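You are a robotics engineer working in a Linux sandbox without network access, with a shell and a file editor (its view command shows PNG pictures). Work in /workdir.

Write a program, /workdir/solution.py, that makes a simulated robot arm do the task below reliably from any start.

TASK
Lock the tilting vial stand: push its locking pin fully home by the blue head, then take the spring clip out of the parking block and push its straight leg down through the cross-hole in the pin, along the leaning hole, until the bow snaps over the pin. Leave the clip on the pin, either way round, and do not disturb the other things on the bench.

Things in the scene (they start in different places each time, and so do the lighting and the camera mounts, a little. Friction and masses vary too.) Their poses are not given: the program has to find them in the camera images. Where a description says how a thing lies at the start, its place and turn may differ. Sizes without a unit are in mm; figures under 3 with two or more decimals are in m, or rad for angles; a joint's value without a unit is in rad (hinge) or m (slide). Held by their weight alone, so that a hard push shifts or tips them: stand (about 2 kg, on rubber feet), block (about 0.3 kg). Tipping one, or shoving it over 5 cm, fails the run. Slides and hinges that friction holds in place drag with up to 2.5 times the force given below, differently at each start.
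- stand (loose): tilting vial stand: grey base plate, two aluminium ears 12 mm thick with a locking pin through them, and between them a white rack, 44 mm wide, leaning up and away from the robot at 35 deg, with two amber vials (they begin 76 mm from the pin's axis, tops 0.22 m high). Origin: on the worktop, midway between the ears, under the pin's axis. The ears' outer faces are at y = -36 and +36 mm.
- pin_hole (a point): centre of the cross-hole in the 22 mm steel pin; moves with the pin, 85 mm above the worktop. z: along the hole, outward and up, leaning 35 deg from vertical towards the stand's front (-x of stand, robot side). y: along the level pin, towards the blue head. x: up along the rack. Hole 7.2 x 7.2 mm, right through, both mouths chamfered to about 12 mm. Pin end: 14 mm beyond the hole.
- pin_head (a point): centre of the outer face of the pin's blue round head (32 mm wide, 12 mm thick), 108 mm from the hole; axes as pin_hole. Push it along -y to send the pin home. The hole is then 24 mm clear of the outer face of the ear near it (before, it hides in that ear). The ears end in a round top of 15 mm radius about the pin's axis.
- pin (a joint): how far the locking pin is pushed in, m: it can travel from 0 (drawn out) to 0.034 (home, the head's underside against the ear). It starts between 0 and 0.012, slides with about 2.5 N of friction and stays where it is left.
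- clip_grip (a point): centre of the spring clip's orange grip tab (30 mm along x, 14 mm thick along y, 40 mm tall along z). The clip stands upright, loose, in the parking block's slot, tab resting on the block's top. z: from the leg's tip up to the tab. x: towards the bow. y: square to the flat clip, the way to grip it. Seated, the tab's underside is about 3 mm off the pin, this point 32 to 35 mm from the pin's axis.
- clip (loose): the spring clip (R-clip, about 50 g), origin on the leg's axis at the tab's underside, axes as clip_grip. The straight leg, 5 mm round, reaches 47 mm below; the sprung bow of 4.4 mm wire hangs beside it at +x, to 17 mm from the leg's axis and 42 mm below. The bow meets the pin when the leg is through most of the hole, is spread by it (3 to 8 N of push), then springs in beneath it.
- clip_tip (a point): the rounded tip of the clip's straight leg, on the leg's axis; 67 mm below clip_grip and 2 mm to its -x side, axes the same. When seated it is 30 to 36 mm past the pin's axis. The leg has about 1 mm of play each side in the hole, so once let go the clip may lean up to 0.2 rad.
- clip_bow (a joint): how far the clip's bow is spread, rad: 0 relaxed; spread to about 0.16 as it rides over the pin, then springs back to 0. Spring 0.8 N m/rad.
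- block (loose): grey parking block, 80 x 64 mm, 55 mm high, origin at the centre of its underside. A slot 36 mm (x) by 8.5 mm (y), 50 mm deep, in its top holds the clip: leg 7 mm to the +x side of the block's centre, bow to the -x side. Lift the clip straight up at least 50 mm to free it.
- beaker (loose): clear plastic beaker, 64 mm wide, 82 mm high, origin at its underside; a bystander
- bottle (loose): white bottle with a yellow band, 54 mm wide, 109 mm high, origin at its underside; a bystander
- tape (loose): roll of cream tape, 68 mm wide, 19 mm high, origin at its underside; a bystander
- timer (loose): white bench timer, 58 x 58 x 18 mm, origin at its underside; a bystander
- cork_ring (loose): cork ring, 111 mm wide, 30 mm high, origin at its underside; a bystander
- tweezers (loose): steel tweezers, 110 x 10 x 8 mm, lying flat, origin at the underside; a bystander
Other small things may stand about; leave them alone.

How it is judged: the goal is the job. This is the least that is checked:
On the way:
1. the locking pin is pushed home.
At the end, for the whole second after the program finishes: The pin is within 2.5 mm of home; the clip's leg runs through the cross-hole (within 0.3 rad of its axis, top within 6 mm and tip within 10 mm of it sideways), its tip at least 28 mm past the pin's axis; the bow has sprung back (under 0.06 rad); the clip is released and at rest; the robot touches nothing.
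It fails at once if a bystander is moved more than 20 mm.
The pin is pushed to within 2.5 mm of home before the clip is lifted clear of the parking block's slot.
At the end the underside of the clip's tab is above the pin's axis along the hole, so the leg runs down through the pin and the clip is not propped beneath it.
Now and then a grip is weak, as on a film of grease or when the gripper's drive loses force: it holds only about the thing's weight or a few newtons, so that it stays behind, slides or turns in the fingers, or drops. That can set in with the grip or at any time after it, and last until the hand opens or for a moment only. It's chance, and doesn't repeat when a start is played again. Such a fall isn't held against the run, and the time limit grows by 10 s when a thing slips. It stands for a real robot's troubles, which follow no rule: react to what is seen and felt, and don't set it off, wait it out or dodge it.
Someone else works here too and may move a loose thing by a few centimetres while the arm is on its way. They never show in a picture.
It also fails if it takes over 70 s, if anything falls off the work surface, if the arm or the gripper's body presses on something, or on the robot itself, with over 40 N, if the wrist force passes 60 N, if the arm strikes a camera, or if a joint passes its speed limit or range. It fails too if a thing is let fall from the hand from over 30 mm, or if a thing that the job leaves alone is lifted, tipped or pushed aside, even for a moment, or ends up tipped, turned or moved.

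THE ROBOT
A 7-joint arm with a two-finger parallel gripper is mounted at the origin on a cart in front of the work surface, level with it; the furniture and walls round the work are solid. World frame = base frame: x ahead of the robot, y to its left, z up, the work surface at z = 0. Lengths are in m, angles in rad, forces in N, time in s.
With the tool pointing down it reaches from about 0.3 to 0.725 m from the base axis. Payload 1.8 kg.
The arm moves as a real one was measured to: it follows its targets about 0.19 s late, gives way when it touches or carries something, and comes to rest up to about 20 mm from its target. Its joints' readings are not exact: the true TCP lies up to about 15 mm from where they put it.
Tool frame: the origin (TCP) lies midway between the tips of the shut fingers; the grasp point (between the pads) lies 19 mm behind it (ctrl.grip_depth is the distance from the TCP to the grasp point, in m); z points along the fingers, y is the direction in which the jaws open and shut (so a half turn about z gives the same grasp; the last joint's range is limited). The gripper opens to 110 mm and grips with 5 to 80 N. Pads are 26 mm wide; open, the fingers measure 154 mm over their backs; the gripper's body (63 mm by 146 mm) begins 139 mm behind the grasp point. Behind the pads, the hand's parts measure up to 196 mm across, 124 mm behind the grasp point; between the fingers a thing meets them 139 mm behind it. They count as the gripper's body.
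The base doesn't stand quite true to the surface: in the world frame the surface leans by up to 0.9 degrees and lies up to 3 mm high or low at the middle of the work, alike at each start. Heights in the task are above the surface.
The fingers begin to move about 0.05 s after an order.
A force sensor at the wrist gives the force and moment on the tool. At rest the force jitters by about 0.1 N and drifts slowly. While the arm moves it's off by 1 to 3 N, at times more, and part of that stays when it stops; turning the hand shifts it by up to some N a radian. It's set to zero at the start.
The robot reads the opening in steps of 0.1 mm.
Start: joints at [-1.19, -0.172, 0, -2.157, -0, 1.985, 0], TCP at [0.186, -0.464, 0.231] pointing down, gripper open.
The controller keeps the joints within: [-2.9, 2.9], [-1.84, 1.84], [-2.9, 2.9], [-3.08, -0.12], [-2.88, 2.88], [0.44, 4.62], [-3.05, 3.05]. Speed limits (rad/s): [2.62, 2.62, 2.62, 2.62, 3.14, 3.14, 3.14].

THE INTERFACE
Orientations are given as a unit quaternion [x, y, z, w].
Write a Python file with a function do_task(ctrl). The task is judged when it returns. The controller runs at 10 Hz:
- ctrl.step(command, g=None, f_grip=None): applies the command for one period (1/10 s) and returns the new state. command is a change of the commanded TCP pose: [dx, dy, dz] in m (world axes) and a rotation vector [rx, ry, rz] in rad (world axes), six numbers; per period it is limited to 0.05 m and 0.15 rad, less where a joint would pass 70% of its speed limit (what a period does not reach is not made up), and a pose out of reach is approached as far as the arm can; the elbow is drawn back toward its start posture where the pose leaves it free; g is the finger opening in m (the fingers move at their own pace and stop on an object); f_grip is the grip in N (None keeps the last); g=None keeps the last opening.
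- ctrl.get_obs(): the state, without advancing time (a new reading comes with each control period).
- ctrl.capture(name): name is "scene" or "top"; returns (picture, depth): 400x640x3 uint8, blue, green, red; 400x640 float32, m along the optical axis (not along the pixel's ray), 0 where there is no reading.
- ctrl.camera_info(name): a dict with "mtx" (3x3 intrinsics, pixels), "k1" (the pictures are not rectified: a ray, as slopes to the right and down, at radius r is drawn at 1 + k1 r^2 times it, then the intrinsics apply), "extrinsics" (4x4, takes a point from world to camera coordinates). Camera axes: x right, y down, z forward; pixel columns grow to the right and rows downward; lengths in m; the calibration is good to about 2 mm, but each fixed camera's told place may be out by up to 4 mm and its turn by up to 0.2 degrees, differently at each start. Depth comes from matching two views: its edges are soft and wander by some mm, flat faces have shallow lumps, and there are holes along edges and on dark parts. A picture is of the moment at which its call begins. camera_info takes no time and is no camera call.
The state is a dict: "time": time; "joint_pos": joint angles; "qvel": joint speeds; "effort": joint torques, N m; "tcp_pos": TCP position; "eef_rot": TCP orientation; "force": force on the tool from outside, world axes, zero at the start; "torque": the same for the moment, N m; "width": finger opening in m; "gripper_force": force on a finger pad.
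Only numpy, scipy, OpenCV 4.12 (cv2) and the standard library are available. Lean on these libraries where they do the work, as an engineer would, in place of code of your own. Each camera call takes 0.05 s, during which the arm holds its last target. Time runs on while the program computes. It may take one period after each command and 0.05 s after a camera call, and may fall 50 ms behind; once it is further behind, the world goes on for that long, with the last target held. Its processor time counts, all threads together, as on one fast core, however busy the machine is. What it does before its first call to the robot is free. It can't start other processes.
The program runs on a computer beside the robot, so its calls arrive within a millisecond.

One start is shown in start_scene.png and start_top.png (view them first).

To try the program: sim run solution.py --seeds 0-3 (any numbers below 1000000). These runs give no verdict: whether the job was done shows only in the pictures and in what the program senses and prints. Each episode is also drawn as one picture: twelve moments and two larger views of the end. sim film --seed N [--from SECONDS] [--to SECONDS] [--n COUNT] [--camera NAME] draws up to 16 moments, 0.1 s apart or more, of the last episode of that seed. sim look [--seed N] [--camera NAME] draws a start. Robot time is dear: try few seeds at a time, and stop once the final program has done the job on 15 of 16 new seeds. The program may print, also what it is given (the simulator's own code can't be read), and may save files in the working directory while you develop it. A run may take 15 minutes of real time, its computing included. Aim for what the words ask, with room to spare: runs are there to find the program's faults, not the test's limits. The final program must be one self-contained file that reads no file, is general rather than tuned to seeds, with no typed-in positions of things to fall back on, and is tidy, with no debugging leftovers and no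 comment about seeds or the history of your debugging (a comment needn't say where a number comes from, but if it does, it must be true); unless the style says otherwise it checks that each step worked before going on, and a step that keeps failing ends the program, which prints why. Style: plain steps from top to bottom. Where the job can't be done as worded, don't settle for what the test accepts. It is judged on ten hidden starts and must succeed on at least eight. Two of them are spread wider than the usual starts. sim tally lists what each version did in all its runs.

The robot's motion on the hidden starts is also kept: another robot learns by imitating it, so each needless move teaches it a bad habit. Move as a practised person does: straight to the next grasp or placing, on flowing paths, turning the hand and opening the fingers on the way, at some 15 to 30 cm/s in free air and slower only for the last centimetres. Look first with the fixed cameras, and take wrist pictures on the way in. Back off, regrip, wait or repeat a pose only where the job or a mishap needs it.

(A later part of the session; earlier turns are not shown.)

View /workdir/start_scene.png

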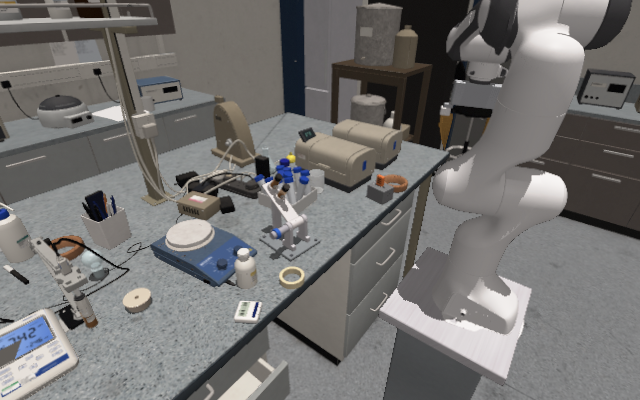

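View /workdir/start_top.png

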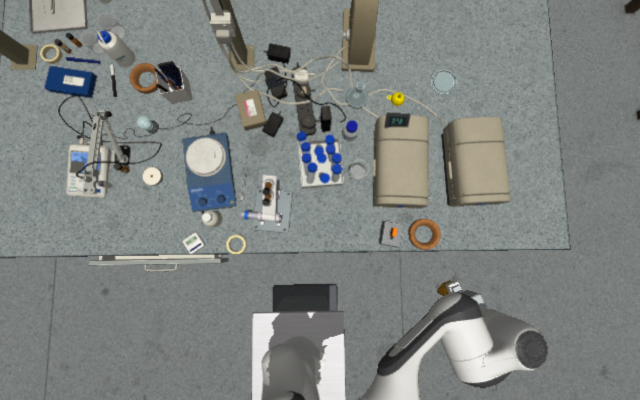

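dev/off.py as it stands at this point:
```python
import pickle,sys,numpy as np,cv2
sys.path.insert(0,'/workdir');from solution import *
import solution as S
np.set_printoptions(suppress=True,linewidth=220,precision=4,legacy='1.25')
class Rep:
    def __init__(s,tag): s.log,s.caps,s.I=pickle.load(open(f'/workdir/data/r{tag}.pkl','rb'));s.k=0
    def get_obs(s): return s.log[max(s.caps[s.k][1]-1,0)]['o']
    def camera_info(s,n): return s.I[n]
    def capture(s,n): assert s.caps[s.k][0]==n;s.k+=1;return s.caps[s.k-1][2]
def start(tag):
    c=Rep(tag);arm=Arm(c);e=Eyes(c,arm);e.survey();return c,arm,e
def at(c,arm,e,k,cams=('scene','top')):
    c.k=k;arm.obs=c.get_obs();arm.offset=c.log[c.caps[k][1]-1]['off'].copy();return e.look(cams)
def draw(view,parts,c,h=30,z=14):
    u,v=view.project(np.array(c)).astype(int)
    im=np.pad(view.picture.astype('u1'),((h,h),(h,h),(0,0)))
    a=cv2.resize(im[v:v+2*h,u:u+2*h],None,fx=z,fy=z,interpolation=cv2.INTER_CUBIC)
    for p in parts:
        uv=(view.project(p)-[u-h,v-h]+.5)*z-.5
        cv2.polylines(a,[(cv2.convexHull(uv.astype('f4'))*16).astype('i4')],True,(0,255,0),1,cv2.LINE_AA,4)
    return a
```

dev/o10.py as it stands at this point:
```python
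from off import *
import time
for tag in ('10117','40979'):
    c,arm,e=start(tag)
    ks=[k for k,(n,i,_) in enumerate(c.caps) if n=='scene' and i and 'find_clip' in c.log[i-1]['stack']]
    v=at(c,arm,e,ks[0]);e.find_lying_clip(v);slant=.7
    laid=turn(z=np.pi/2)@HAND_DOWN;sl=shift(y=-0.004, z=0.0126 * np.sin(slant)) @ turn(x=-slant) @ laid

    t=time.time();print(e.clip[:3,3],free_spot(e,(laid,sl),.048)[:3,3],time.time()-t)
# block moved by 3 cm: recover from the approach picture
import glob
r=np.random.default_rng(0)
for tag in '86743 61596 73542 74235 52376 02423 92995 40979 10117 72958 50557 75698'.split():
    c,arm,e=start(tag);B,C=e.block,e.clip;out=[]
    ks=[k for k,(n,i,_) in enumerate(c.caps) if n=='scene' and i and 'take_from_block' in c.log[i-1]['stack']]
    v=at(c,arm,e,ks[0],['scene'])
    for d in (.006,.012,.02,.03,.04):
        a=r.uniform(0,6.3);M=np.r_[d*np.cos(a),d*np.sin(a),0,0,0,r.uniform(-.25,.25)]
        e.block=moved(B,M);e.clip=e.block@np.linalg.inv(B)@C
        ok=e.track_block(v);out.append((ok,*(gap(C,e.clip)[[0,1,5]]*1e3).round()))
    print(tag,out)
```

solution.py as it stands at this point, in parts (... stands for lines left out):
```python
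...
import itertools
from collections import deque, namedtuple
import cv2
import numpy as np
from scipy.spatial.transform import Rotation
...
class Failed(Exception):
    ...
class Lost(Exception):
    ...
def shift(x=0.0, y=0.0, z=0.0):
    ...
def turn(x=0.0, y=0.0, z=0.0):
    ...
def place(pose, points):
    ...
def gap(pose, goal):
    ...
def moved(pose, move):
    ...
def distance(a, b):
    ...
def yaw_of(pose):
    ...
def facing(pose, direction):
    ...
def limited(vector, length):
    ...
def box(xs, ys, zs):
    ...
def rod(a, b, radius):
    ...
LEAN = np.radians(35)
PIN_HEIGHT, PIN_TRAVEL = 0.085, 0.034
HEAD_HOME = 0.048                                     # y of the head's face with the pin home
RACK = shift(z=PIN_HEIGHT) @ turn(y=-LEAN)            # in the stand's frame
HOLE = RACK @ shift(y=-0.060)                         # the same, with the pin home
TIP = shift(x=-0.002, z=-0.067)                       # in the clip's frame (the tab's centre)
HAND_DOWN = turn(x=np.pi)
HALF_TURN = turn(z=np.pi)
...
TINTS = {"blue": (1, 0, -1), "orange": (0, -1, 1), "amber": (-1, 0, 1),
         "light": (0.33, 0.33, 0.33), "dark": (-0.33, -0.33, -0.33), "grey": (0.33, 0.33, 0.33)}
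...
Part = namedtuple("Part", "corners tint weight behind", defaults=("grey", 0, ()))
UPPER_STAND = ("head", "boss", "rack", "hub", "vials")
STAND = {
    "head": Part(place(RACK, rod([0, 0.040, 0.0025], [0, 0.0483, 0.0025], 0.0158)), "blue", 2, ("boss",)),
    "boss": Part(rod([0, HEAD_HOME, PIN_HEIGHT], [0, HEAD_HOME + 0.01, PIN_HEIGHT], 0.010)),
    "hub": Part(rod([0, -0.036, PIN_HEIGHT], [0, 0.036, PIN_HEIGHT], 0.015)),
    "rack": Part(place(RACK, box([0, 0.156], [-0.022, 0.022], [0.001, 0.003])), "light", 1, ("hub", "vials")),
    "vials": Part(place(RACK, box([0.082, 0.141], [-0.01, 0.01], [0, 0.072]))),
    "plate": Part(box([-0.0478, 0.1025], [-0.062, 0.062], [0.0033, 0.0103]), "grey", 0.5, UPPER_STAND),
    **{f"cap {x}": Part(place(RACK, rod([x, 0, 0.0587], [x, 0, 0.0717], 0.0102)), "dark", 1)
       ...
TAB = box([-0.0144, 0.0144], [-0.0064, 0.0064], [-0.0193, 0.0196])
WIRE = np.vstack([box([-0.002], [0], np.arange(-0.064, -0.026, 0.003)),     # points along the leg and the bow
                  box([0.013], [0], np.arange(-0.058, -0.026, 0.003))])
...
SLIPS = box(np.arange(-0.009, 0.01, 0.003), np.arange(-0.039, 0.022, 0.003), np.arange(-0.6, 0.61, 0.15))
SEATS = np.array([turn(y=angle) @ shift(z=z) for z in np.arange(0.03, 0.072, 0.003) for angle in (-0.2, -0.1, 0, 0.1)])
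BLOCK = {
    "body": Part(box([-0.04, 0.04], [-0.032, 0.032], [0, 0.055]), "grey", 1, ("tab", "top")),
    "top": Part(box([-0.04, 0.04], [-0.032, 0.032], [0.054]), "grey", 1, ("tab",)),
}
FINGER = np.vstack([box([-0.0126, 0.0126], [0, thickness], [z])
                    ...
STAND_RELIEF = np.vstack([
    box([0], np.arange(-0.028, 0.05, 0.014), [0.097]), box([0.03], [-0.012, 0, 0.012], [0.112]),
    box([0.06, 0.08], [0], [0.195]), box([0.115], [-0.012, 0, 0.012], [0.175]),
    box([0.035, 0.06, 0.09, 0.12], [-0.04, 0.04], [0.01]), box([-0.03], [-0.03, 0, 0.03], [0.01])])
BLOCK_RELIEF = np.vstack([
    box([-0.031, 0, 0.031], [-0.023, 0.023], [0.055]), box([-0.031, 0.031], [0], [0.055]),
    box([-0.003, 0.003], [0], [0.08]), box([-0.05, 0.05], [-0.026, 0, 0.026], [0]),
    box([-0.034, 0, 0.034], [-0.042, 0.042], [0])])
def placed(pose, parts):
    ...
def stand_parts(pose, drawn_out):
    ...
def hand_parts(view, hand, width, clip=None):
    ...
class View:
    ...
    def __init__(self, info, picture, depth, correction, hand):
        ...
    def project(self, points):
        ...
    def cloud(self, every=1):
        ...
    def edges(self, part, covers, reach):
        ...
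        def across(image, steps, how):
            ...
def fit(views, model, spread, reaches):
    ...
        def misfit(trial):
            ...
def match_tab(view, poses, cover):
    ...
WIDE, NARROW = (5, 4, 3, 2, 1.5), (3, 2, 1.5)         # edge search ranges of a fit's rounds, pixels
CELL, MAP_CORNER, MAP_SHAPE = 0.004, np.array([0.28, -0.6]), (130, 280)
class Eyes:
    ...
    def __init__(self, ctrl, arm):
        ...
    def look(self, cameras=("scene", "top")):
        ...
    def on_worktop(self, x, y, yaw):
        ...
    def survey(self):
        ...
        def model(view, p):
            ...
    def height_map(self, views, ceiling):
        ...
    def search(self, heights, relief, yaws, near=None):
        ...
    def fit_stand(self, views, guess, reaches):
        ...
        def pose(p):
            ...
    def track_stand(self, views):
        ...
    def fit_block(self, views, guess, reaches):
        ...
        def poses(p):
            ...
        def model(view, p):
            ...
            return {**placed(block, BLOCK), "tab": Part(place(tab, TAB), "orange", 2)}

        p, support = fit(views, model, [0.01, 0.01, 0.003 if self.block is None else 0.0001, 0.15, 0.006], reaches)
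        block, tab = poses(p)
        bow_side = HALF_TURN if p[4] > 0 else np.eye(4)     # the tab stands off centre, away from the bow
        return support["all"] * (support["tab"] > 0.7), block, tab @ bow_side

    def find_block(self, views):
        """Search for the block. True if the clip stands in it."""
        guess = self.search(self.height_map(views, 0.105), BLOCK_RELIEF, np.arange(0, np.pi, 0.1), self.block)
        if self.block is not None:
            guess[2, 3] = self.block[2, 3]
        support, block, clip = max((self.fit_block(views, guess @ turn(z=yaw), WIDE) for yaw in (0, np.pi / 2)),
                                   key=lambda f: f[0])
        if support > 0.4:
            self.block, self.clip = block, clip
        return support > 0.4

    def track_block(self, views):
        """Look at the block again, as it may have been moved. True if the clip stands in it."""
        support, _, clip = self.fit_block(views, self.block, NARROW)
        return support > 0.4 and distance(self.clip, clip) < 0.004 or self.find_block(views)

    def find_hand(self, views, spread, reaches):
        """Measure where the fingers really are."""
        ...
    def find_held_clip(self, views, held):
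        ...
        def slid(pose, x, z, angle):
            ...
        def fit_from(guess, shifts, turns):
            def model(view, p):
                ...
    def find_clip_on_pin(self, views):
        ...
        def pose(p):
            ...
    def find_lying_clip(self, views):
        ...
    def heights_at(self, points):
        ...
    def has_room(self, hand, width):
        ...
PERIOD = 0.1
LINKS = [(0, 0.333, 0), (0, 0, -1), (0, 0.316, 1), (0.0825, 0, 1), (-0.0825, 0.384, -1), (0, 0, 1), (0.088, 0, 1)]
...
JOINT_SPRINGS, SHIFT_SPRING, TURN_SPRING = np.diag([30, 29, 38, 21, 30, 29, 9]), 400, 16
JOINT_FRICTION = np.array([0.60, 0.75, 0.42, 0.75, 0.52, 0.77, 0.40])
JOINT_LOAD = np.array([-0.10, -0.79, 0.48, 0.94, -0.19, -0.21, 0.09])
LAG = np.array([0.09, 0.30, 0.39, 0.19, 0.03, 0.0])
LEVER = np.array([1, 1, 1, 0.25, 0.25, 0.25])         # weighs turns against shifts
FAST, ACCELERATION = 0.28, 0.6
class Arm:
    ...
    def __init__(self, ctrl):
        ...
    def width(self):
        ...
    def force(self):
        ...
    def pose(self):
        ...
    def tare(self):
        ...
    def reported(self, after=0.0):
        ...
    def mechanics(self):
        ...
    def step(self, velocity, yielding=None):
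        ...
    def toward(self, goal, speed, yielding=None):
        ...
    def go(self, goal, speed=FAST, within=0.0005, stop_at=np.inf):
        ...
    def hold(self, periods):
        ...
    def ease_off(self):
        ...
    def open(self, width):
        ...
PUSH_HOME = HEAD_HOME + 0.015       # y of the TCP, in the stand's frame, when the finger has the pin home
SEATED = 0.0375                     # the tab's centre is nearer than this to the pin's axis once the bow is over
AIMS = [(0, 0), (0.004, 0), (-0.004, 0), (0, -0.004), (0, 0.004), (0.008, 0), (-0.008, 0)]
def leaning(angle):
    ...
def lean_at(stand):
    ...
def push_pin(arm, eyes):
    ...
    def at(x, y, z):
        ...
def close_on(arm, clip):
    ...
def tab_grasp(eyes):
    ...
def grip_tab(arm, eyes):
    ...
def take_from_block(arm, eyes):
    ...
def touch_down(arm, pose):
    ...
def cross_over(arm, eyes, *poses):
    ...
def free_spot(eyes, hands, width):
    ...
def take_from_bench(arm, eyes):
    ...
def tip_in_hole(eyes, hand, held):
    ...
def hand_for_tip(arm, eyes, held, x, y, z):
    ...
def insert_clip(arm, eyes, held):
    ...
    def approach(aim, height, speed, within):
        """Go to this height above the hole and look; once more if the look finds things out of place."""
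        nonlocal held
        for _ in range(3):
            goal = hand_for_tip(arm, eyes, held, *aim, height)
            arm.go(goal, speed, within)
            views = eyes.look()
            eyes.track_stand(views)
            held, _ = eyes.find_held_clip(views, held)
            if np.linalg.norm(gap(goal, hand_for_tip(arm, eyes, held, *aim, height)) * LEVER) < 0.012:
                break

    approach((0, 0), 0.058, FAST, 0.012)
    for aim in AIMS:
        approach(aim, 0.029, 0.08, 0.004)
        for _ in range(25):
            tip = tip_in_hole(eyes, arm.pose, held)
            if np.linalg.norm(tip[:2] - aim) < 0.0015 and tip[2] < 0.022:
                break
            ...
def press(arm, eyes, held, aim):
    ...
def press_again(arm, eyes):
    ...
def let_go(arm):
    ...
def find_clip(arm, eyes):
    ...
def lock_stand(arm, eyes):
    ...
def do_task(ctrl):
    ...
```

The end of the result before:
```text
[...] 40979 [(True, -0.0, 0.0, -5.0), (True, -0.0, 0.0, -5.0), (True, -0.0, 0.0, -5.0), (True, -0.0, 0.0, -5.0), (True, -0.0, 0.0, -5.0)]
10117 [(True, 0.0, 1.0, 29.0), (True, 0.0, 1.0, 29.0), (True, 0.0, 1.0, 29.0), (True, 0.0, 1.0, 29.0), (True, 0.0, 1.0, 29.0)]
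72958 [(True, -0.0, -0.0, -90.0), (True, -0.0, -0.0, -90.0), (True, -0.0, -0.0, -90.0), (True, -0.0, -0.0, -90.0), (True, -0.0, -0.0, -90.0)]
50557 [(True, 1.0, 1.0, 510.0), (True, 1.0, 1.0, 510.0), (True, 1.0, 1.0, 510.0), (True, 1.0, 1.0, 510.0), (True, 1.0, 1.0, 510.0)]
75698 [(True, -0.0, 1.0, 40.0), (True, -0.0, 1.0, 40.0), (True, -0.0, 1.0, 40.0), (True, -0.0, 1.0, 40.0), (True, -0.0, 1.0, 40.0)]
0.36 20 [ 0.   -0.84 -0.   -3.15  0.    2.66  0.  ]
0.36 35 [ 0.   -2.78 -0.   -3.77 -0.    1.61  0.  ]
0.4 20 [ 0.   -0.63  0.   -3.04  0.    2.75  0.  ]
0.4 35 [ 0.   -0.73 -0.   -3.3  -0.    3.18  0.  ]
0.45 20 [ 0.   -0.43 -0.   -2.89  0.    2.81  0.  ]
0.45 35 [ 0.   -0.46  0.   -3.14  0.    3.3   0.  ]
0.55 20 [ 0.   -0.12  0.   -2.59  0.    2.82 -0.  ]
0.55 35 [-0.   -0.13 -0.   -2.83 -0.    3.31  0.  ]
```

```bash
cd /workdir && cat > dev/o11.py <<'E'
from off import *
R=[]
for tag in '52376 50557 72958'.split():
    c,arm,e=start(tag);B,C=e.block,e.clip
    ks=[k for k,(n,i,_) in enumerate(c.caps) if n=='scene' and i and 'take_from_block' in c.log[i-1]['stack']]
    v=at(c,arm,e,ks[0],['scene'])
    row=[draw(w,[place(B,BLOCK['body'].corners),place(B,BLOCK['top'].corners),place(C,TAB)],B[:3,3]+[0,0,.04],24,9) for w in e.first_views]
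    print(tag,'track',e.fit_block(v,B,NARROW)[0],np.degrees(yaw_of(B)))
    g=e.search(e.height_map(v,.105),BLOCK_RELIEF,np.arange(0,np.pi,.1),B);print(np.degrees(yaw_of(g)),g[:3,3]-B[:3,3])
    g[2,3]=B[2,3]
    for y in (0,np.pi/2,np.pi/4,-np.pi/4): f=e.fit_block(v,g@turn(z=y),WIDE);print(f[0],np.degrees(yaw_of(f[1])))
    e.find_block(v);B,C=e.block,e.clip
    row.append(draw(v[0],[place(B,BLOCK['body'].corners),place(B,BLOCK['top'].corners),place(C,TAB)],B[:3,3]+[0,0,.04],24,9))
    R.append(np.hstack(row))
cv2.imwrite('pics/v.png',np.vstack(R))
E
python3 dev/o11.py
```

View /workdir/pics/v.png

```text
52376 track 0.8661417322834646 29.536332718228895
57.296724590092886 [-0.003   0.0056  0.0016]
0.6692307692307692 42.63951921540598
0.0 152.35647470281697
0.0 105.35791996841598
0.8181818181818182 25.428521792826466
50557 track 0.9606299212598425 161.34393771438494
17.188437944465907 [-0.0033 -0.002   0.0007]
0.6220472440944882 10.54614979766593
0.0 101.15348950878402
0.0 55.036480483341506
0.968503937007874 -20.523923991332737
72958 track 0.9477611940298507 175.4681337784378
160.4246538965326 [-0.0075  0.0042  0.0001]
0.9111111111111111 170.29843220524006
0.0 -114.3110893995836
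0.674074074074074 -168.1199866138585
0.0 111.62713988970245
```

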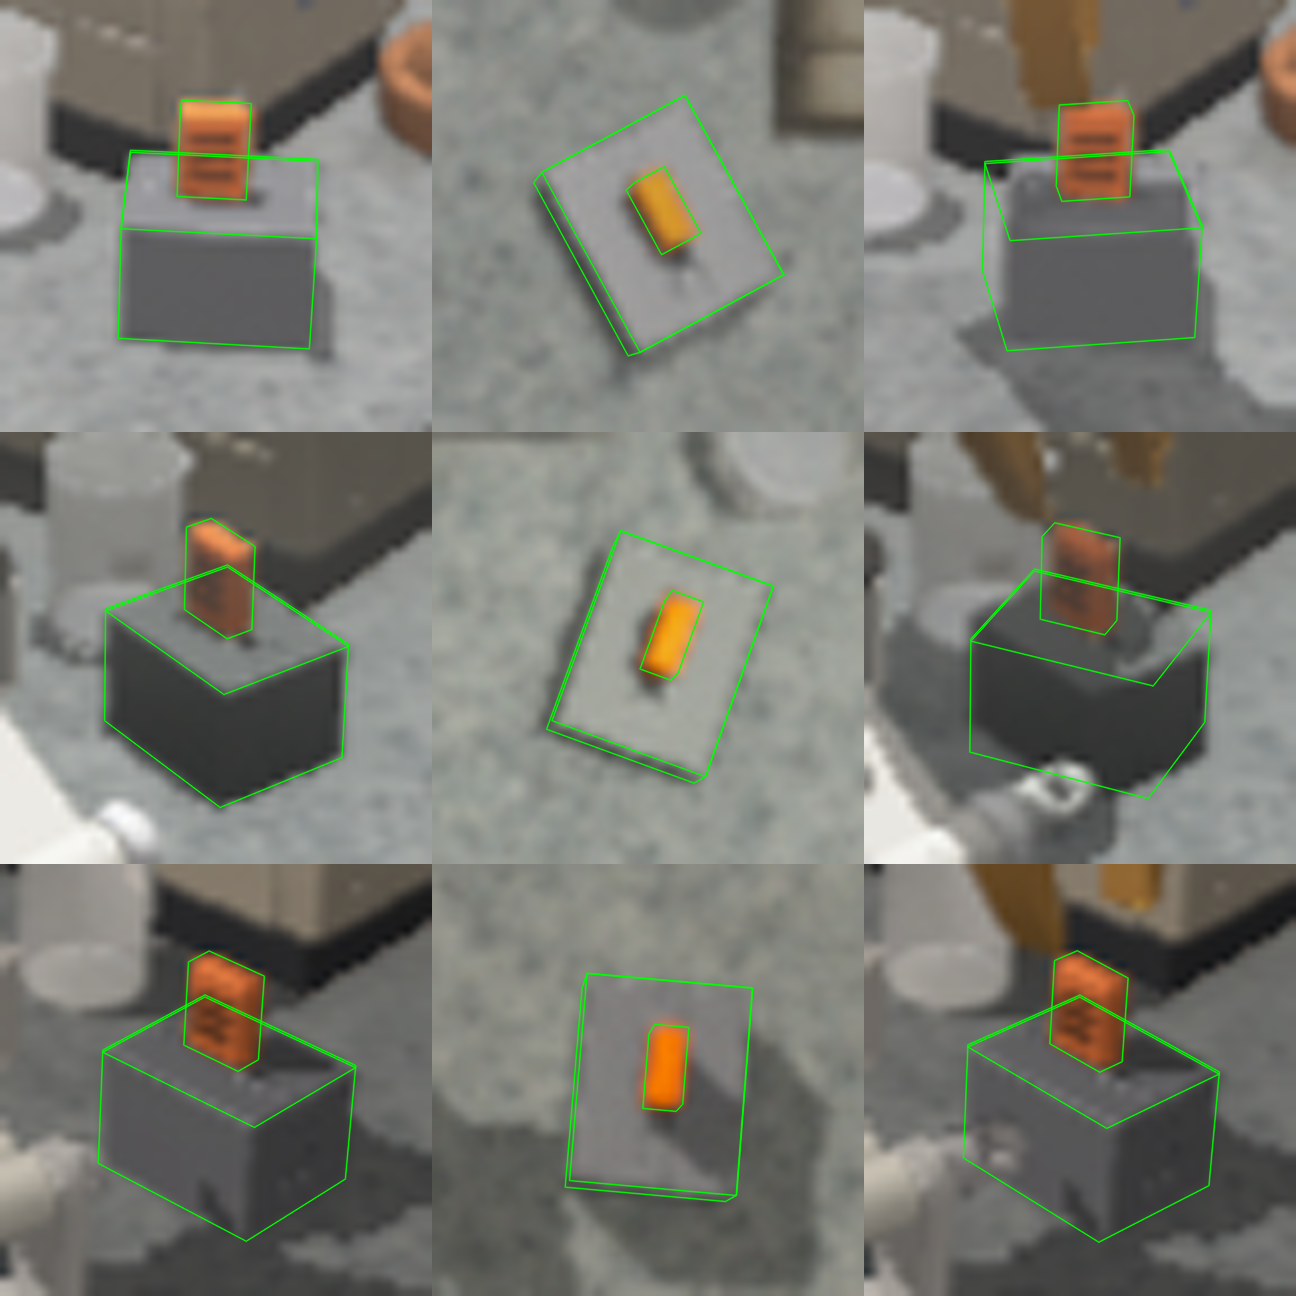

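```bash
cd /workdir && python3 - <<'E'
s=open('solution.py').read()
a=s.index('    def find_block(self');b=s.index('    def track_block')
s=s[:a]+'''    def find_block(self, views):
        """Search for the block, near its last place if it has one. True if the clip stands in it."""
        guess = self.search(self.height_map(views, 0.105), BLOCK_RELIEF, np.arange(0, np.pi, 0.1), self.block)
        if self.block is None:
            guesses = [guess @ turn(z=yaw) for yaw in (0, np.pi / 2)]
        else:
            guesses = [shift(*(guess - self.block)[:2, 3]) @ self.block @ turn(z=yaw) for yaw in (0, -0.4, 0.4)]
        support, block, clip = max((self.fit_block(views, guess, WIDE) for guess in guesses), key=lambda f: f[0])
        if support > 0.4:
            self.block, self.clip = block, clip if self.clip is None else facing(clip, self.clip[:3, 0])
        return support > 0.4

'''+s[b:]
open('solution.py','w').write(s)
E
sed -i 's/r.uniform(-.25,.25)/r.uniform(-.4,.4)/' dev/o10.py; python3 dev/o10.py
```

```text
[ 0.4335 -0.1546  0.0104] [ 0.395  -0.165   0.0033] 0.02232813835144043
[ 0.4064 -0.1061  0.0124] [ 0.425  -0.105   0.0039] 0.016182899475097656
86743 [(True, 0.0, 0.0, -2.0), (True, 0.0, -0.0, -12.0), (True, 0.0, 0.0, 7.0), (True, -0.0, 0.0, 46.0), (True, -0.0, 0.0, 84.0)]
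61596 [(True, 0.0, 1.0, -21.0), (True, 0.0, 1.0, -14.0), (True, 0.0, 1.0, 27.0), (True, 0.0, 1.0, -12.0), (True, 0.0, 1.0, 153.0)]
73542 [(True, 1.0, 0.0, 35.0), (True, 1.0, 0.0, -30.0), (True, 1.0, 0.0, 0.0), (True, 1.0, 0.0, 21.0), (True, 1.0, 0.0, -30.0)]
74235 [(True, 0.0, 1.0, 49.0), (True, 0.0, 1.0, 30.0), (True, 0.0, 1.0, 37.0), (True, 1.0, 0.0, -7.0), (True, 0.0, 1.0, 45.0)]
52376 [(True, -1.0, 1.0, -3.0), (True, -1.0, 1.0, -1.0), (True, -1.0, 1.0, 12.0), (True, -1.0, 1.0, -68.0), (True, -1.0, 1.0, 1.0)]
02423 [(True, 0.0, 0.0, 3.0), (True, 0.0, -0.0, -12.0), (True, 0.0, 0.0, -3.0), (True, -0.0, 0.0, 7.0), (True, 0.0, -0.0, -13.0)]
92995 [(True, -0.0, 0.0, 4.0), (True, -0.0, 0.0, -5.0), (True, -0.0, 0.0, 3.0), (True, -0.0, 0.0, -22.0), (True, -0.0, 0.0, -3.0)]
40979 [(True, -0.0, 0.0, 64.0), (True, -0.0, 0.0, 70.0), (True, -0.0, 0.0, 66.0), (True, -0.0, 0.0, 77.0), (True, -0.0, 0.0, 67.0)]
10117 [(True, -0.0, 1.0, 96.0), (True, -0.0, 1.0, 61.0), (True, -0.0, 1.0, 47.0), (True, -0.0, 1.0, 85.0), (True, -0.0, 1.0, 45.0)]
72958 [(True, -1.0, 0.0, -51.0), (True, -1.0, 0.0, 9.0), (True, -1.0, 0.0, -53.0), (True, -1.0, 0.0, -50.0), (True, -0.0, 0.0, 1.0)]
50557 [(True, 0.0, 0.0, 25.0), (True, -0.0, 0.0, -10.0), (True, -0.0, 0.0, 1.0), (True, 0.0, 0.0, 56.0), (True, -0.0, 1.0, -41.0)]
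75698 [(True, 0.0, 0.0, -24.0), (True, 0.0, 0.0, -27.0), (True, 0.0, 1.0, 21.0), (True, 0.0, 0.0, -17.0), (True, 0.0, 0.0, -19.0)]
```

```bash
cd /workdir && : > dev/fault.txt && sim run dev/rec.py --seeds 14-16 2>&1 | tail -60
```

```text
seed 14: ran (16.9 s, 0.2 s of it while the program computed)
  peaks (forces smoothed over 0.04 s; joint_speed as a share of its limit): {'wrist_N': 10.02, 'joint_speed': 0.5}
  printed:
    0.0 stand [434.5  67.6   4.7] 2 out 30.6 clip [ 493.  -120.2   78.9] 162
    6.4 pushed out 0.2 stand [434.4  67.5] Fmax 5.4 off [-7.4  5.3 -4.5]
    8.9 grip [-2.6  0.  -3.1] err -0.7 w 11.9 F [-0.4  1.  -0.4]
    14.5 press (0, 0) mouthF [0.4 0.4 0.3] mid [ -1.2   0.2 -22.2  -0.6   1.    0.1] snap 2.0 end [  0.1   0.6 -36.9  -0.9   0.9   6.5] held [-0.4  0.   0.8] -17.5
    15.5 find seated [-7.6  0.4 29.6] out -0.3 stand [434.3  67.8] clip [414.2   7.8 110.1] [-0.7  0.   0.7] j4 -2.93
    Done: the pin is home and the clip is seated.
    tag 77343
seed 15: ran (18.98 s, 0.18 s of it while the program computed)
  peaks (forces smoothed over 0.04 s; joint_speed as a share of its limit): {'wrist_N': 10.77, 'joint_speed': 0.45}
  printed:
    0.0 stand [596.4 106.5   1.9] -13 out 28.6 clip [ 427.  -184.6   78.3] -163
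    7.0 pushed out -1.2 stand [596.5 105.4] Fmax 6.6 off [-7.2  1.7 -1.1]
    9.8 grip [-1.8  0.  -1.5] err 0.4 w 11.8 F [ 0.2  1.  -0.2]
    16.6 press (0, 0) mouthF [0.9 1.8 1.2] mid [ -0.4   1.9 -22.2  -0.6   1.9  -1.1] snap 2.3 end [  0.1   2.2 -33.8  -2.3   0.3  11.9] held [-1.7  0.  -4.2] -10.2
    17.6 find seated [-6.5  1.4 29.4] out -1.5 stand [596.6 105.2] clip [562.5  53.7 107.8] [-0.7  0.2  0.7] j4 -2.76
    Done: the pin is home and the clip is seated.
    tag 33100
seed 16: ran (17.72 s, 0.32 s of it while the program computed)
  peaks (forces smoothed over 0.04 s; joint_speed as a share of its limit): {'wrist_N': 13.32, 'joint_speed': 0.5}; upsets: ['stand was moved 20 mm at 2.4 s']
  printed:
    0.0 stand [512.2  81.   -1. ] -5 out 31.9 clip [ 447.2 -249.    74.2] 179
    7.2 pushed out 0.1 stand [531.7  77. ] Fmax 8.6 off [-6.  -2.1 -5.6]
    10.1 grip [-1.8  0.  -3.2] err -0.8 w 11.8 F [-0.9  0.6  0.7]
    15.3 press (0, 0) mouthF [0.5 0.7 0.5] mid [ -0.    1.  -20.9  -0.1   0.6   1.1] snap 2.3 end [  0.2   1.3 -36.3  -3.    1.1  13.4] held [-2.4  0.  -4.6] -10.3
    16.3 find seated [-6.9  1.2 30.3] out 0.1 stand [531.7  76.8] clip [504.8  20.8 105.2] [-0.7  0.1  0.7] j4 -2.91
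    Done: the pin is home and the clip is seated.
    tag 06110
seed 14 drawn, picture: /workdir/pics/film_36_14.png
seed 15 drawn, picture: /workdir/pics/film_36_15.png
seed 16 drawn, picture: /workdir/pics/film_36_16.png
3 run
```

View /workdir/pics/film_36_15.png

```bash
cd /workdir && grep -E "press|match|held" data/r33100.txt; grep -E "press" data/r06110.txt
```

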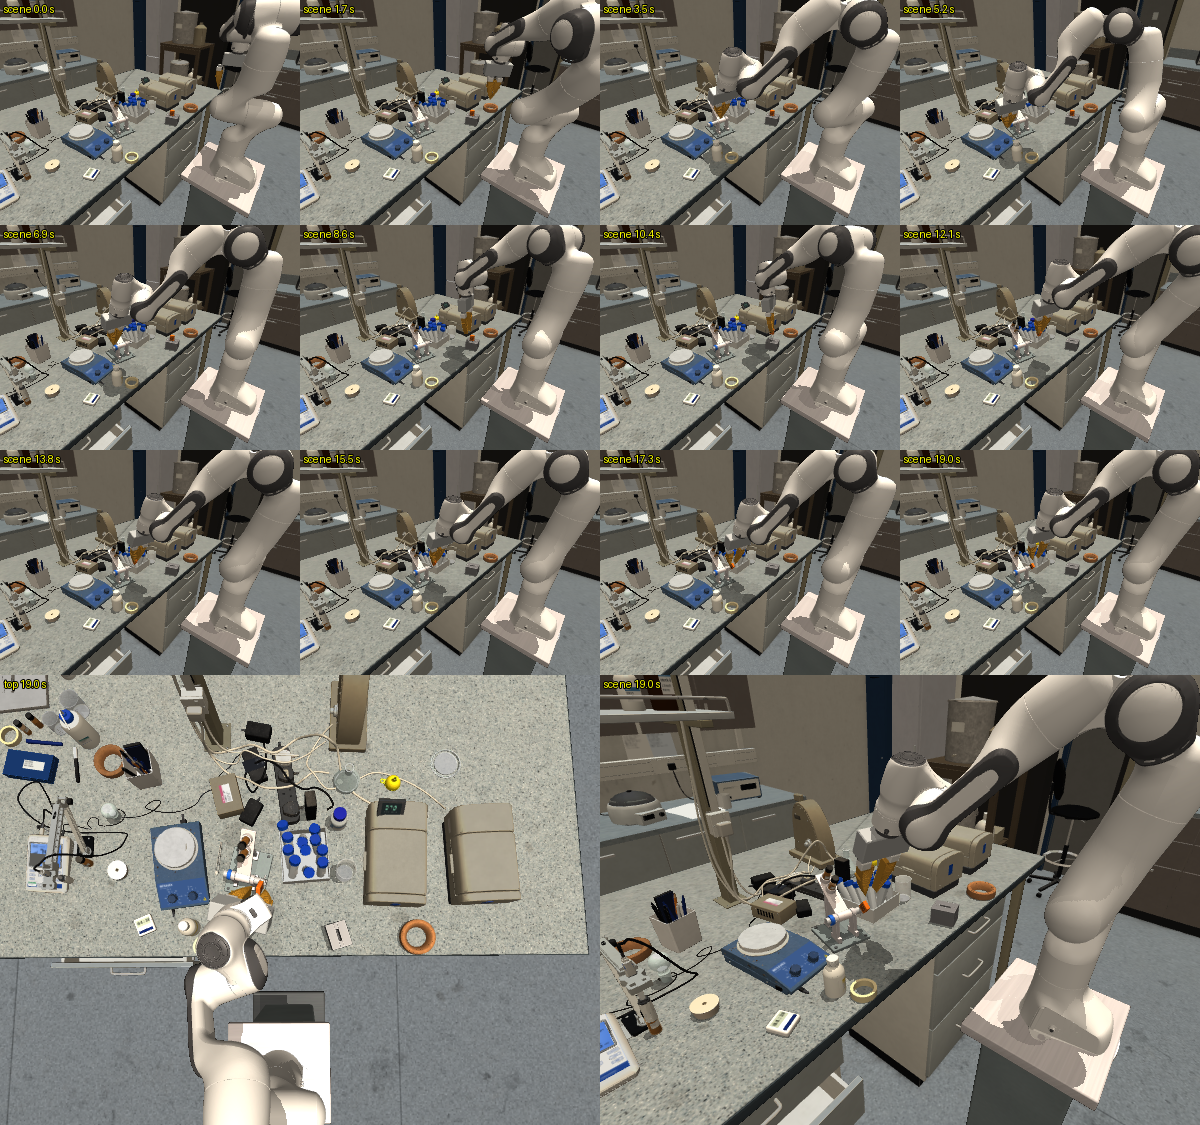

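```text
10.2 match 32.4 [0. 0. 0.] 32.4
12.0 match 34.7 [ 0. -3.  0.] 34.7
12.6 match 32.6 [ 0. -3.  0.] 32.6
16.6 press [ 0.2  2.6 14.7 -0.1  0.3  0.3]
16.6 press [ 0.3  2.4 14.7  0.2  0.3 -0.3]
16.6 press [ 0.7  0.4 14.1  0.9  0.2 -0.1]
16.6 press [ 0.5 -1.4 12.1 -0.   0.7  0.2]
16.6 press [ 1.1  0.2 10.1  0.2  1.8  1.2]
16.6 press [0.8 1.3 7.5 0.1 1.2 0.4]
16.6 press [0.2 1.5 4.5 0.5 0.7 0.5]
16.6 press [0.2 1.5 1.6 0.2 1.  0.2]
16.6 press [ 0.2  1.6 -1.2 -0.3  1.2 -0.1]
16.6 press [ 0.2  1.6 -4.1 -0.3  1.8  0.5]
16.6 press [ 0.1  1.6 -7.2 -0.3  1.9  1.7]
16.6 press [ -0.    1.7 -10.3  -0.2   0.9   2.3]
16.6 press [ -0.2   1.8 -13.7  -0.7   2.    1.8]
16.6 press [ -0.3   1.8 -17.7  -0.2   1.6   0.6]
16.6 press [ -0.4   1.9 -22.2  -0.6   1.9  -1.1]
16.6 press [ -0.4   2.  -27.    0.1   1.9  -0.1]
16.6 press [ -0.3   2.1 -31.2  -0.1   1.9   0.1]
16.6 press [  0.1   2.2 -33.8  -2.3   0.3  11.9]
16.6 press (0, 0) mouthF [0.9 1.8 1.2] mid [ -0.4   1.9 -22.2  -0.6   1.9  -1.1] snap 2.3 end [  0.1   2.2 -33.8  -2.3   0.3  11.9] held [-1.7  0.  -4.2] -10.2
16.6 match 30.2 [0. 0. 0.] 30.2
17.6 match 57.9 [  -9.  -39. -600.] 
15.3 press [-1.7  0.1 18.5  0.2  0.  -0.5]
15.3 press [-2.1  0.8 15.8 -0.  -0.   0.2]
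15.3 press [-1.6  1.5 13.7  0.   0.1  0.2]
15.3 press [-0.6  1.9 11.6  0.1  0.5  0.2]
15.3 press [0.3 1.5 9.4 0.3 0.  0.2]
15.3 press [ 0.3  0.7  6.9 -0.1  0.4 -0.4]
15.3 press [0.3 0.  4.4 0.1 0.5 0.4]
15.3 press [0.2 0.3 1.9 0.5 0.7 0.1]
15.3 press [ 0.3  0.4 -0.5  0.1  0.4 -0.1]
15.3 press [ 0.2  0.5 -3.3  0.1  0.6  0.1]
15.3 press [ 0.2  0.6 -6.5  0.1  0.7  0.5]
15.3 press [  0.2   0.7 -10.   -0.2  -0.1   2.2]
15.3 press [  0.1   0.8 -13.4  -0.3   0.6   2.3]
15.3 press [  0.    0.9 -16.9  -0.1   1.2   1.5]
15.3 press [ -0.    1.  -20.9  -0.1   0.6   1.1]
15.3 press [ -0.1   1.1 -25.4  -0.2   0.9  -0.2]
15.3 press [  0.    1.2 -30.    0.2   1.2   0.4]
15.3 press [ -0.1   1.3 -34.2   0.3   1.3   0.5]
15.3 press [  0.2   1.3 -36.3  -3.    1.1  13.4]
15.3 press (0, 0) mouthF [0.5 0.7 0.5] mid [ -0.    1.  -20.9  -0.1   0.6   1.1] snap 2.3 end [  0.2   1.3 -36.3  -3.    1.1  13.4] held [-2.4  0.  -4.6] -10.3
```

```bash
cd /workdir && cat > dev/al.py <<'E'
from off import *
np.set_printoptions(precision=1)
for tag in sys.argv[1:]:
    c,arm,e=start(tag);print(tag)
    for i,l in enumerate(c.log):
        o=l['o']
        if 'insert_clip' in l['stack'] and np.linalg.norm(o['tcp_pos']-[m for m in c.log if 'press' in m['stack']][0]['o']['tcp_pos'])<.045:
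            print('%.1f'%o['time'],l['stack'][2],l['target'][:3,3]*1e3,(o['tcp_pos']-l['target'][:3,3])*1e3,'off',l['off']*1e3,'fr',l['fr'][:4],'dq',(o['joint_pos']-c.log[i-1]['o']['joint_pos'])*1e3)
E
python3 dev/al.py 33100
```

```text
33100
12.5 go [536.   51.3 169.1] [-12.8  -2.6  15.8] off [-8.2  8.  -1.9] fr [-1.  1.  1.  1.] dq [ -8.6  17.4   5.8   0.  -20.2  22.2  19.7]
12.6 go [538.6  51.7 166.1] [-11.7  -2.9  11.5] off [-8.2  8.  -1.9] fr [-1.  1.  1.  1.] dq [ -7.4  25.3   4.8   1.8 -20.5  22.6  19.8]
12.8 insert_clip [540.3  51.6 163.7] [-7.6 -0.7  2. ] off [-8.1  6.4 -2. ] fr [-1.  1.  1.  1.] dq [ -6.   45.8   2.4  10.8 -25.3  27.3  24.4]
12.9 insert_clip [542.   51.5 161.2] [-7.1  0.   2.4] off [-8.1  6.4 -2. ] fr [-1.  1.  1.  1.] dq [-1.  11.8 -0.   5.2 -6.4  5.3  5.1]
13.0 insert_clip [543.7  51.4 158.7] [-6.7  0.7  4. ] off [-8.1  6.4 -2. ] fr [-1.  1.  1.  1.] dq [-0.6  8.  -0.   4.1 -7.5  4.8  6.2]
13.1 insert_clip [545.4  51.3 156.2] [-6.2  1.3  5.7] off [-8.1  6.4 -2. ] fr [-1.  1.  1.  1.] dq [-0.6  7.5  0.   3.5 -9.   5.6  7.7]
13.2 insert_clip [547.   51.2 153.7] [-5.8  1.6  6.6] off [-8.1  6.4 -2. ] fr [-1.  1.  1.  1.] dq [ -1.3   9.1  -0.    3.3 -11.    6.8   9.1]
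13.3 insert_clip [548.4  51.2 151.7] [-5.4  1.7  6.1] off [-8.1  6.4 -2. ] fr [-1.  1.  1.  1.] dq [ -1.9  11.1  -0.    3.  -11.5   7.5   9.1]
13.4 insert_clip [548.4  51.2 151.7] [-3.8  1.8  3. ] off [-8.1  6.4 -2. ] fr [-1.   1.   0.6  1. ] dq [ -0.8  12.   -1.5   2.9 -10.5   7.4   7.8]
13.5 insert_clip [548.4  51.2 151.7] [-2.5  1.3  0.2] off [-8.1  6.4 -2. ] fr [-1.   1.   0.2  1. ] dq [ 0.  10.4 -3.4  2.8 -4.4  5.5  1.4]
13.6 insert_clip [548.4  51.2 151.7] [-1.3 -0.2 -1.2] off [-8.1  6.4 -2. ] fr [-1.   1.  -0.3  1. ] dq [-0.   6.6 -4.9  2.5 -0.5  3.2  0. ]
13.7 insert_clip [548.4  51.2 151.7] [ 0.1 -2.4 -1.1] off [-8.1  6.4 -2. ] fr [-1.   1.  -0.4  1. ] dq [ 0.3  3.2 -5.9  2.3  0.   1.9  0. ]
13.8 insert_clip [548.4  51.2 151.7] [ 1.5 -2.9  0.1] off [-8.1  6.4 -2. ] fr [-0.6  0.5  0.1  1. ] dq [ 3.7  0.6 -5.8  2.1 -0.9  1.2 -0. ]
13.9 insert_clip [548.4  51.2 151.7] [ 2.  -2.   0.8] off [-8.1  6.4 -2. ] fr [-0.1  0.   0.8  0.6] dq [ 4.8 -0.  -3.3  1.  -4.8 -0.   0. ]
14.0 insert_clip [548.4  51.2 151.7] [1.8 0.3 0.9] off [-8.1  6.4 -2. ] fr [ 0.2 -0.4  1.   0.1] dq [ 5.1  0.  -0.3 -0.  -6.2  0.  -0. ]
14.1 insert_clip [548.4  51.2 151.7] [1.6 2.9 0.9] off [-8.1  6.4 -2. ] fr [ 0.3 -0.9  1.  -0.4] dq [ 5.   0.  -0.   0.  -2.5 -0.   1.8]
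14.2 insert_clip [548.4  51.2 151.7] [1.2 4.2 0.7] off [-8.1  6.4 -2. ] fr [-0.1 -1.   0.6 -0.9] dq [ 4.3 -0.  -1.9 -0.  -0.  -1.   8.1]
14.3 insert_clip [548.4  51.2 151.7] [-0.1  2.5 -0.1] off [-8.1  6.4 -2. ] fr [-0.5 -1.  -0.1 -1. ] dq [ 4.4 -0.  -6.7 -0.   0.  -5.4  5.9]
14.4 insert_clip [548.4  51.2 151.7] [-0.9 -1.1 -0.9] off [-8.1  6.4 -2. ] fr [-0.8 -1.  -0.7 -1. ] dq [  4.    0.  -10.5  -0.6   0.   -3.6   0.1]
14.5 insert_clip [548.4  51.2 151.7] [-1. -4. -1.] off [-8.1  6.4 -2. ] fr [-0.7 -1.  -0.5 -1. ] dq [  4.7  -0.  -10.9  -0.8  -0.6  -0.   -0. ]
14.6 insert_clip [548.4  51.2 151.7] [-0.8 -4.1 -0.6] off [-8.1  6.4 -2. ] fr [-0.4 -1.   0.  -1. ] dq [ 6.1 -0.4 -6.6 -0.  -6.1  0.   0. ]
14.7 insert_clip [548.4  51.2 151.7] [-0.6 -2.5 -0.2] off [-8.1  6.4 -2. ] fr [ 0.  -1.   0.7 -1. ] dq [ 4.8 -0.2 -1.4 -0.  -9.6  0.7 -0. ]
14.8 insert_clip [548.4  51.2 151.7] [-0.   0.1  0.3] off [-8.1  6.4 -2. ] fr [ 0.4 -0.9  1.  -1. ] dq [ 4.6 -0.  -0.  -0.1 -6.1  2.8 -0. ]
14.9 press [549.8  50.8 149.6] [-1.2  2.8  2.6] off [-8.1  6.4 -2. ] fr [-0.4 -0.1  1.  -0.2] dq [ 3.8  0.  -0.1 -0.1 -0.2  1.7  0.1]
15.0 press [551.2  50.5 147.6] [-2.6  3.   4.8] off [-8.1  6.4 -2. ] fr [-1.   0.7  1.   0.6] dq [ 0.4 -0.  -0.7 -0.  -0.4  0.2  7.1]
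15.1 press [552.6  50.2 145.5] [-3.7  1.5  6.5] off [-8.1  6.4 -2. ] fr [-1.  1.  1.  1.] dq [-0.   1.1 -3.5  0.  -5.6  0.8 11.1]
15.2 press [554.   49.8 143.5] [-4.5 -0.1  6.8] off [-8.1  6.4 -2. ] fr [-1.  1.  1.  1.] dq [ 0.   5.1 -4.7 -0.  -7.3  4.2  6.8]
15.3 press [555.4  49.5 141.4] [-4.1  1.2  7.4] off [-8.1  6.4 -2. ] fr [-1.  1.  1.  1.] dq [ 0.1  7.1 -1.2  0.6 -5.1 10.1  2.5]
15.4 press [556.8  49.2 139.3] [-4.2  2.2  7.2] off [-8.1  6.4 -2. ] fr [-1.  1.  1.  1.] dq [ 0.   9.  -0.7  2.5 -8.8  6.2  4.9]
15.5 press [558.2  49.  137.3] [-4.3  2.3  6.5] off [-8.1  6.4 -2. ] fr [-1.  1.  1.  1.] dq [ 0.  10.6 -2.2  3.4 -8.9  5.1  5.2]
15.6 press [559.6  48.7 135.2] [-3.9  2.2  6.2] off [-8.1  6.4 -2. ] fr [-1.  1.  1.  1.] dq [-0.  10.5 -2.9  4.3 -7.6  4.8  4.6]
15.7 press [561.8  48.2 132. ] [-4.6  2.3  7.2] off [-8.1  6.4 -2. ] fr [-1.  1.  1.  1.] dq [ 0.   9.9 -2.6  4.2 -7.5  4.4  4.8]
15.8 press [564.   47.8 128.7] [-5.2  2.4  8.1] off [-8.1  6.4 -2. ] fr [-1.  1.  1.  1.] dq [-0.  10.1 -2.6  4.  -9.6  4.9  6.7]
15.9 press [566.3  47.4 125.4] [-5.8  2.5  8.8] off [-8.1  6.4 -2. ] fr [-1.  1.  1.  1.] dq [ -0.   10.9  -2.7   4.2 -11.9   5.2   8.6]
16.0 press [568.5  47.  122.1] [-6.4  2.6  9.5] off [-8.1  6.4 -2. ] fr [-1.  1.  1.  1.] dq [ -0.   10.7  -2.6   4.3 -12.9   5.    9.7]
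16.1 press [570.8  46.6 118.8] [-6.8  2.7  9.9] off [-8.1  6.4 -2. ] fr [-1.  1.  1.  1.] dq [  0.   11.7  -3.1   4.4 -13.6   6.2  10.1]
16.2 press [573.   46.2 115.5] [-6.9  2.6  9.9] off [-8.1  6.4 -2. ] fr [-1.  1.  1.  1.] dq [ -0.   13.5  -3.9   5.  -13.7   7.6   9.6]
16.3 press [575.3  45.8 112.2] [-6.7  2.4  9.4] off [-8.1  6.4 -2. ] fr [-1.  1.  1.  1.] dq [  0.   15.5  -4.6   6.1 -14.2   8.5   9.5]
16.4 press [576.7  45.6 110.2] [-5.4  2.   7.5] off [-8.1  6.4 -2. ] fr [-1.  1.  1.  1.] dq [  0.   16.6  -4.9   7.2 -14.5   8.2   9.7]
```

```bash
cd /workdir && python3 - <<'E'
s=open('solution.py').read()
old='''        for _ in range(25):
            tip = tip_in_hole(eyes, arm.pose, held)
            if np.linalg.norm(tip[:2] - aim) < 0.0015 and tip[2] < 0.022:
'''
new='''        for tolerance in np.linspace(0.0015, 0.004, 25):
            tip = tip_in_hole(eyes, arm.pose, held)
            if np.linalg.norm(tip[:2] - aim) < tolerance and tip[2] < 0.022:
'''
assert old in s
open('solution.py','w').write(s.replace(old,new))
E
cat > dev/f_stay.txt <<'E'
def hook(p,arm,a):
    st=p.st;a=list(a)
    if 'take_from_block' in p.stack and arm.holding and st.setdefault('n',0)<7:
        st['n']+=1;a[1]=.015
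    if 'press' in p.stack and 'insert_clip' in p.stack and not st.get('done'):
        st['m']=st.get('m',0)+1
        if st['m']>9 and arm.force@[-.57,0,.82]>1.0 or st.get('on'): st['on']=1;a[1]=.0135
    elif st.get('on'): st['done']=1
    return tuple(a)
E
cp dev/f_stay.txt dev/fault.txt; sim run dev/rec.py --seeds 17 2>&1 | tail -60
```

```text
seed 17: ran (20.36 s, 0.16 s of it while the program computed)
  peaks (forces smoothed over 0.04 s; joint_speed as a share of its limit): {'wrist_N': 10.84, 'joint_speed': 0.51}
  printed:
    0.0 stand [444.2  76.1   2.5] 2 out 23.4 clip [ 521.2 -108.    76.1] -164
    6.6 pushed out 0.5 stand [444.3  76. ] Fmax 7.7 off [-8.5  1.3 -4.3]
    9.1 grip [-2.8  0.  -3.4] err 0.1 w 11.8 F [-1.1  0.   0.5]
    9.5 SLIPPED [ 5.   0.  16.3] -15.2
    The clip is not firmly in the fingers; looking for it.
    10.8 find block [  50.7 -126.8  -48.1] out 0.2 stand [444.2  76.2] clip [ 521.2 -108.    76.1] [ 0. -0.  1.] j4 -2.94
    12.5 grip [-1.8  0.  -4.1] err 0.7 w 11.8 F [-0.2 -0.  -1.1]
    18.0 press (0, 0) mouthF [0.5 0.7 0.4] mid [  0.3   0.3 -21.9   0.    0.6   0.7] snap 2.2 end [  0.3   0.6 -37.   -0.7   2.2   9.3] held [ 0.2  0.  -0.5] -15.6
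    19.0 find seated [-6.4  0.8 31.3] out 0.2 stand [444.3  76.2] clip [424.9  16.2 109.8] [-0.7 -0.   0.7] j4 -2.94
    Done: the pin is home and the clip is seated.
    tag 12856
seed 17 drawn, picture: /workdir/pics/film_37_17.png
1 run
```

```bash
cd /workdir && cat > dev/f_press.txt <<'E'
orig=ns['take_from_block']
def tk(arm,eyes):
    return moved(orig(arm,eyes),np.array([.004,0,-.008,0,.28,0]))
ns['take_from_block']=tk
def hook(p,arm,a):
    st=p.st;a=list(a)
    if 'press' in p.stack and 'insert_clip' in p.stack and not st.get('done'):
        z0=st.setdefault('z0',arm.pose[2,3])
        if z0-arm.pose[2,3]>.016: st['on']=1
        if st.get('on'): a[1]=.0155
    elif st.get('on'): st['done']=1
    return tuple(a)
E
cp dev/f_press.txt dev/fault.txt; sim run dev/rec.py --seeds 18 2>&1 | tail -60
```

```text
seed 18: stopped at 33.70 s: the program stopped with an error, or used up its computing time (33.7 s, 0.3 s of it while the program computed)
  peaks (forces smoothed over 0.04 s; joint_speed as a share of its limit): {'wrist_N': 5.62, 'joint_speed': 0.34}; upsets: ['stand was moved 35 mm at 2.5 s']
  printed:
    Traceback (most recent call last):
      File "/workdir/dev/rec.py", line 49, in do_task
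        pickle.dump((p.log,p.caps,I),open(f'/workdir/data/r{tag}.pkl','wb'));open(f'/workdir/data/r{tag}.txt','w').write('\n'.join(p.txt)+'\n');print('tag',tag)
        ~~~~~~~~~~~^^^^^^^^^^^^^^^^^^^^^^^^^^^^^^^^^^^^^^^^^^^^^^^^^^^^^^^^^
    OSError: [Errno 27] File too large
    0.0 stand [453.   43.1  -0.3] -12 out 23.5 clip [ 476.3 -248.5   74.1] -178
    6.8 pushed out 0.7 stand [483.1  59.6] Fmax 5.2 off [-3.7  2.9 -6.5]
    9.6 grip [-0.7  0.  -3.9] err 0.1 w 11.8 F [-0.1  0.7  0.3]
    11.5 SLIPPED [-2.2  0.  -6.9] -12.2
    15.6 press (0, 0) mouthF [0.5 0.7 0.6] mid [  0.4  -0.2 -20.1  -0.2  -0.5   0.1] snap 1.0 end [  0.5  -0.1 -43.   -0.1  -0.1   0.3] held [-2.2  0.  -5.5] -12.1
    15.6 SLIPPED [-12.7   0.  -25.4] -47.3
    18.2 SLIPPED [-22.8   0.  -40. ] -29.1
    21.0 press (0.004, 0) mouthF [0.8 1.2 1.3] mid [ 4.  -1.4 -0.7 -0.8 -0.8  0. ] snap  end [ 4.  -1.4 -0.7 -0.8 -0.8  0. ] held [-24.1   0.  -39.9] -29.1
    23.3 press (-0.004, 0) mouthF [1.1 0.3 0.3] mid [-7.3  0.1 -1.7 -1.1 -0.3  0.2] snap  end [-7.3  0.1 -1.7 -1.1 -0.3  0.2] held [-24.2   0.  -39.2] -29.1
    25.7 press (0, -0.004) mouthF [0.8 0.6 5.9] mid [ 1.5 -3.6 -3.6  1.6  0.7  0.1] snap 0.1 end [ 1.5 -3.6 -3.6  1.6  0.7  0.1] held [-24.5   0.  -39. ] -29.1
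    28.4 press (0, 0.004) mouthF [1.8 0.4 2.1] mid [-5.7  2.9 -3.3 -2.6 -0.2  1.8] snap 1.8 end [-5.7  2.9 -3.3 -2.6 -0.2  1.8] held [-24.2   0.  -39. ] -29.1
    30.7 press (0.008, 0) mouthF [0.8 1.7 2.3] mid [ 5.5 -1.6 -1.2 -0.7 -0.9 -0. ] snap  end [ 5.5 -1.6 -1.2 -0.7 -0.9 -0. ] held [-24.4   0.  -39.1] -29.0
    33.0 press (-0.008, 0) mouthF [0.6 0.5 0.9] mid [-8.8  0.5 -2.  -0.2 -0.5 -0.6] snap  end [-8.8  0.5 -2.  -0.2 -0.5 -0.6] held [-24.1   0.  -39.2] -29.0
    Stopped: the clip's leg will not go into the hole.
seed 18 drawn, picture: /workdir/pics/film_38_18.png
1 run
```

```bash
cd /workdir && sim film --seed 18 --from 14 --to 19 --n 12 --camera scene; ls -la data | tail -5; ls -t data | head -3
```

```text
picture: /workdir/pics/part_3_18.png
-rw-r--r-- 1 agent agent     2708 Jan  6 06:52 r77343.txt
-rw-r--r-- 1 agent agent 25241617 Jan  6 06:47 r86743.pkl
-rw-r--r-- 1 agent agent     1652 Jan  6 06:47 r86743.txt
-rw-r--r-- 1 agent agent 32429215 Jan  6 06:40 r92995.pkl
-rw-r--r-- 1 agent agent     2573 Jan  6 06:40 r92995.txt
r64186.pkl
r12856.txt
r12856.pkl
```

View /workdir/pics/part_3_18.png

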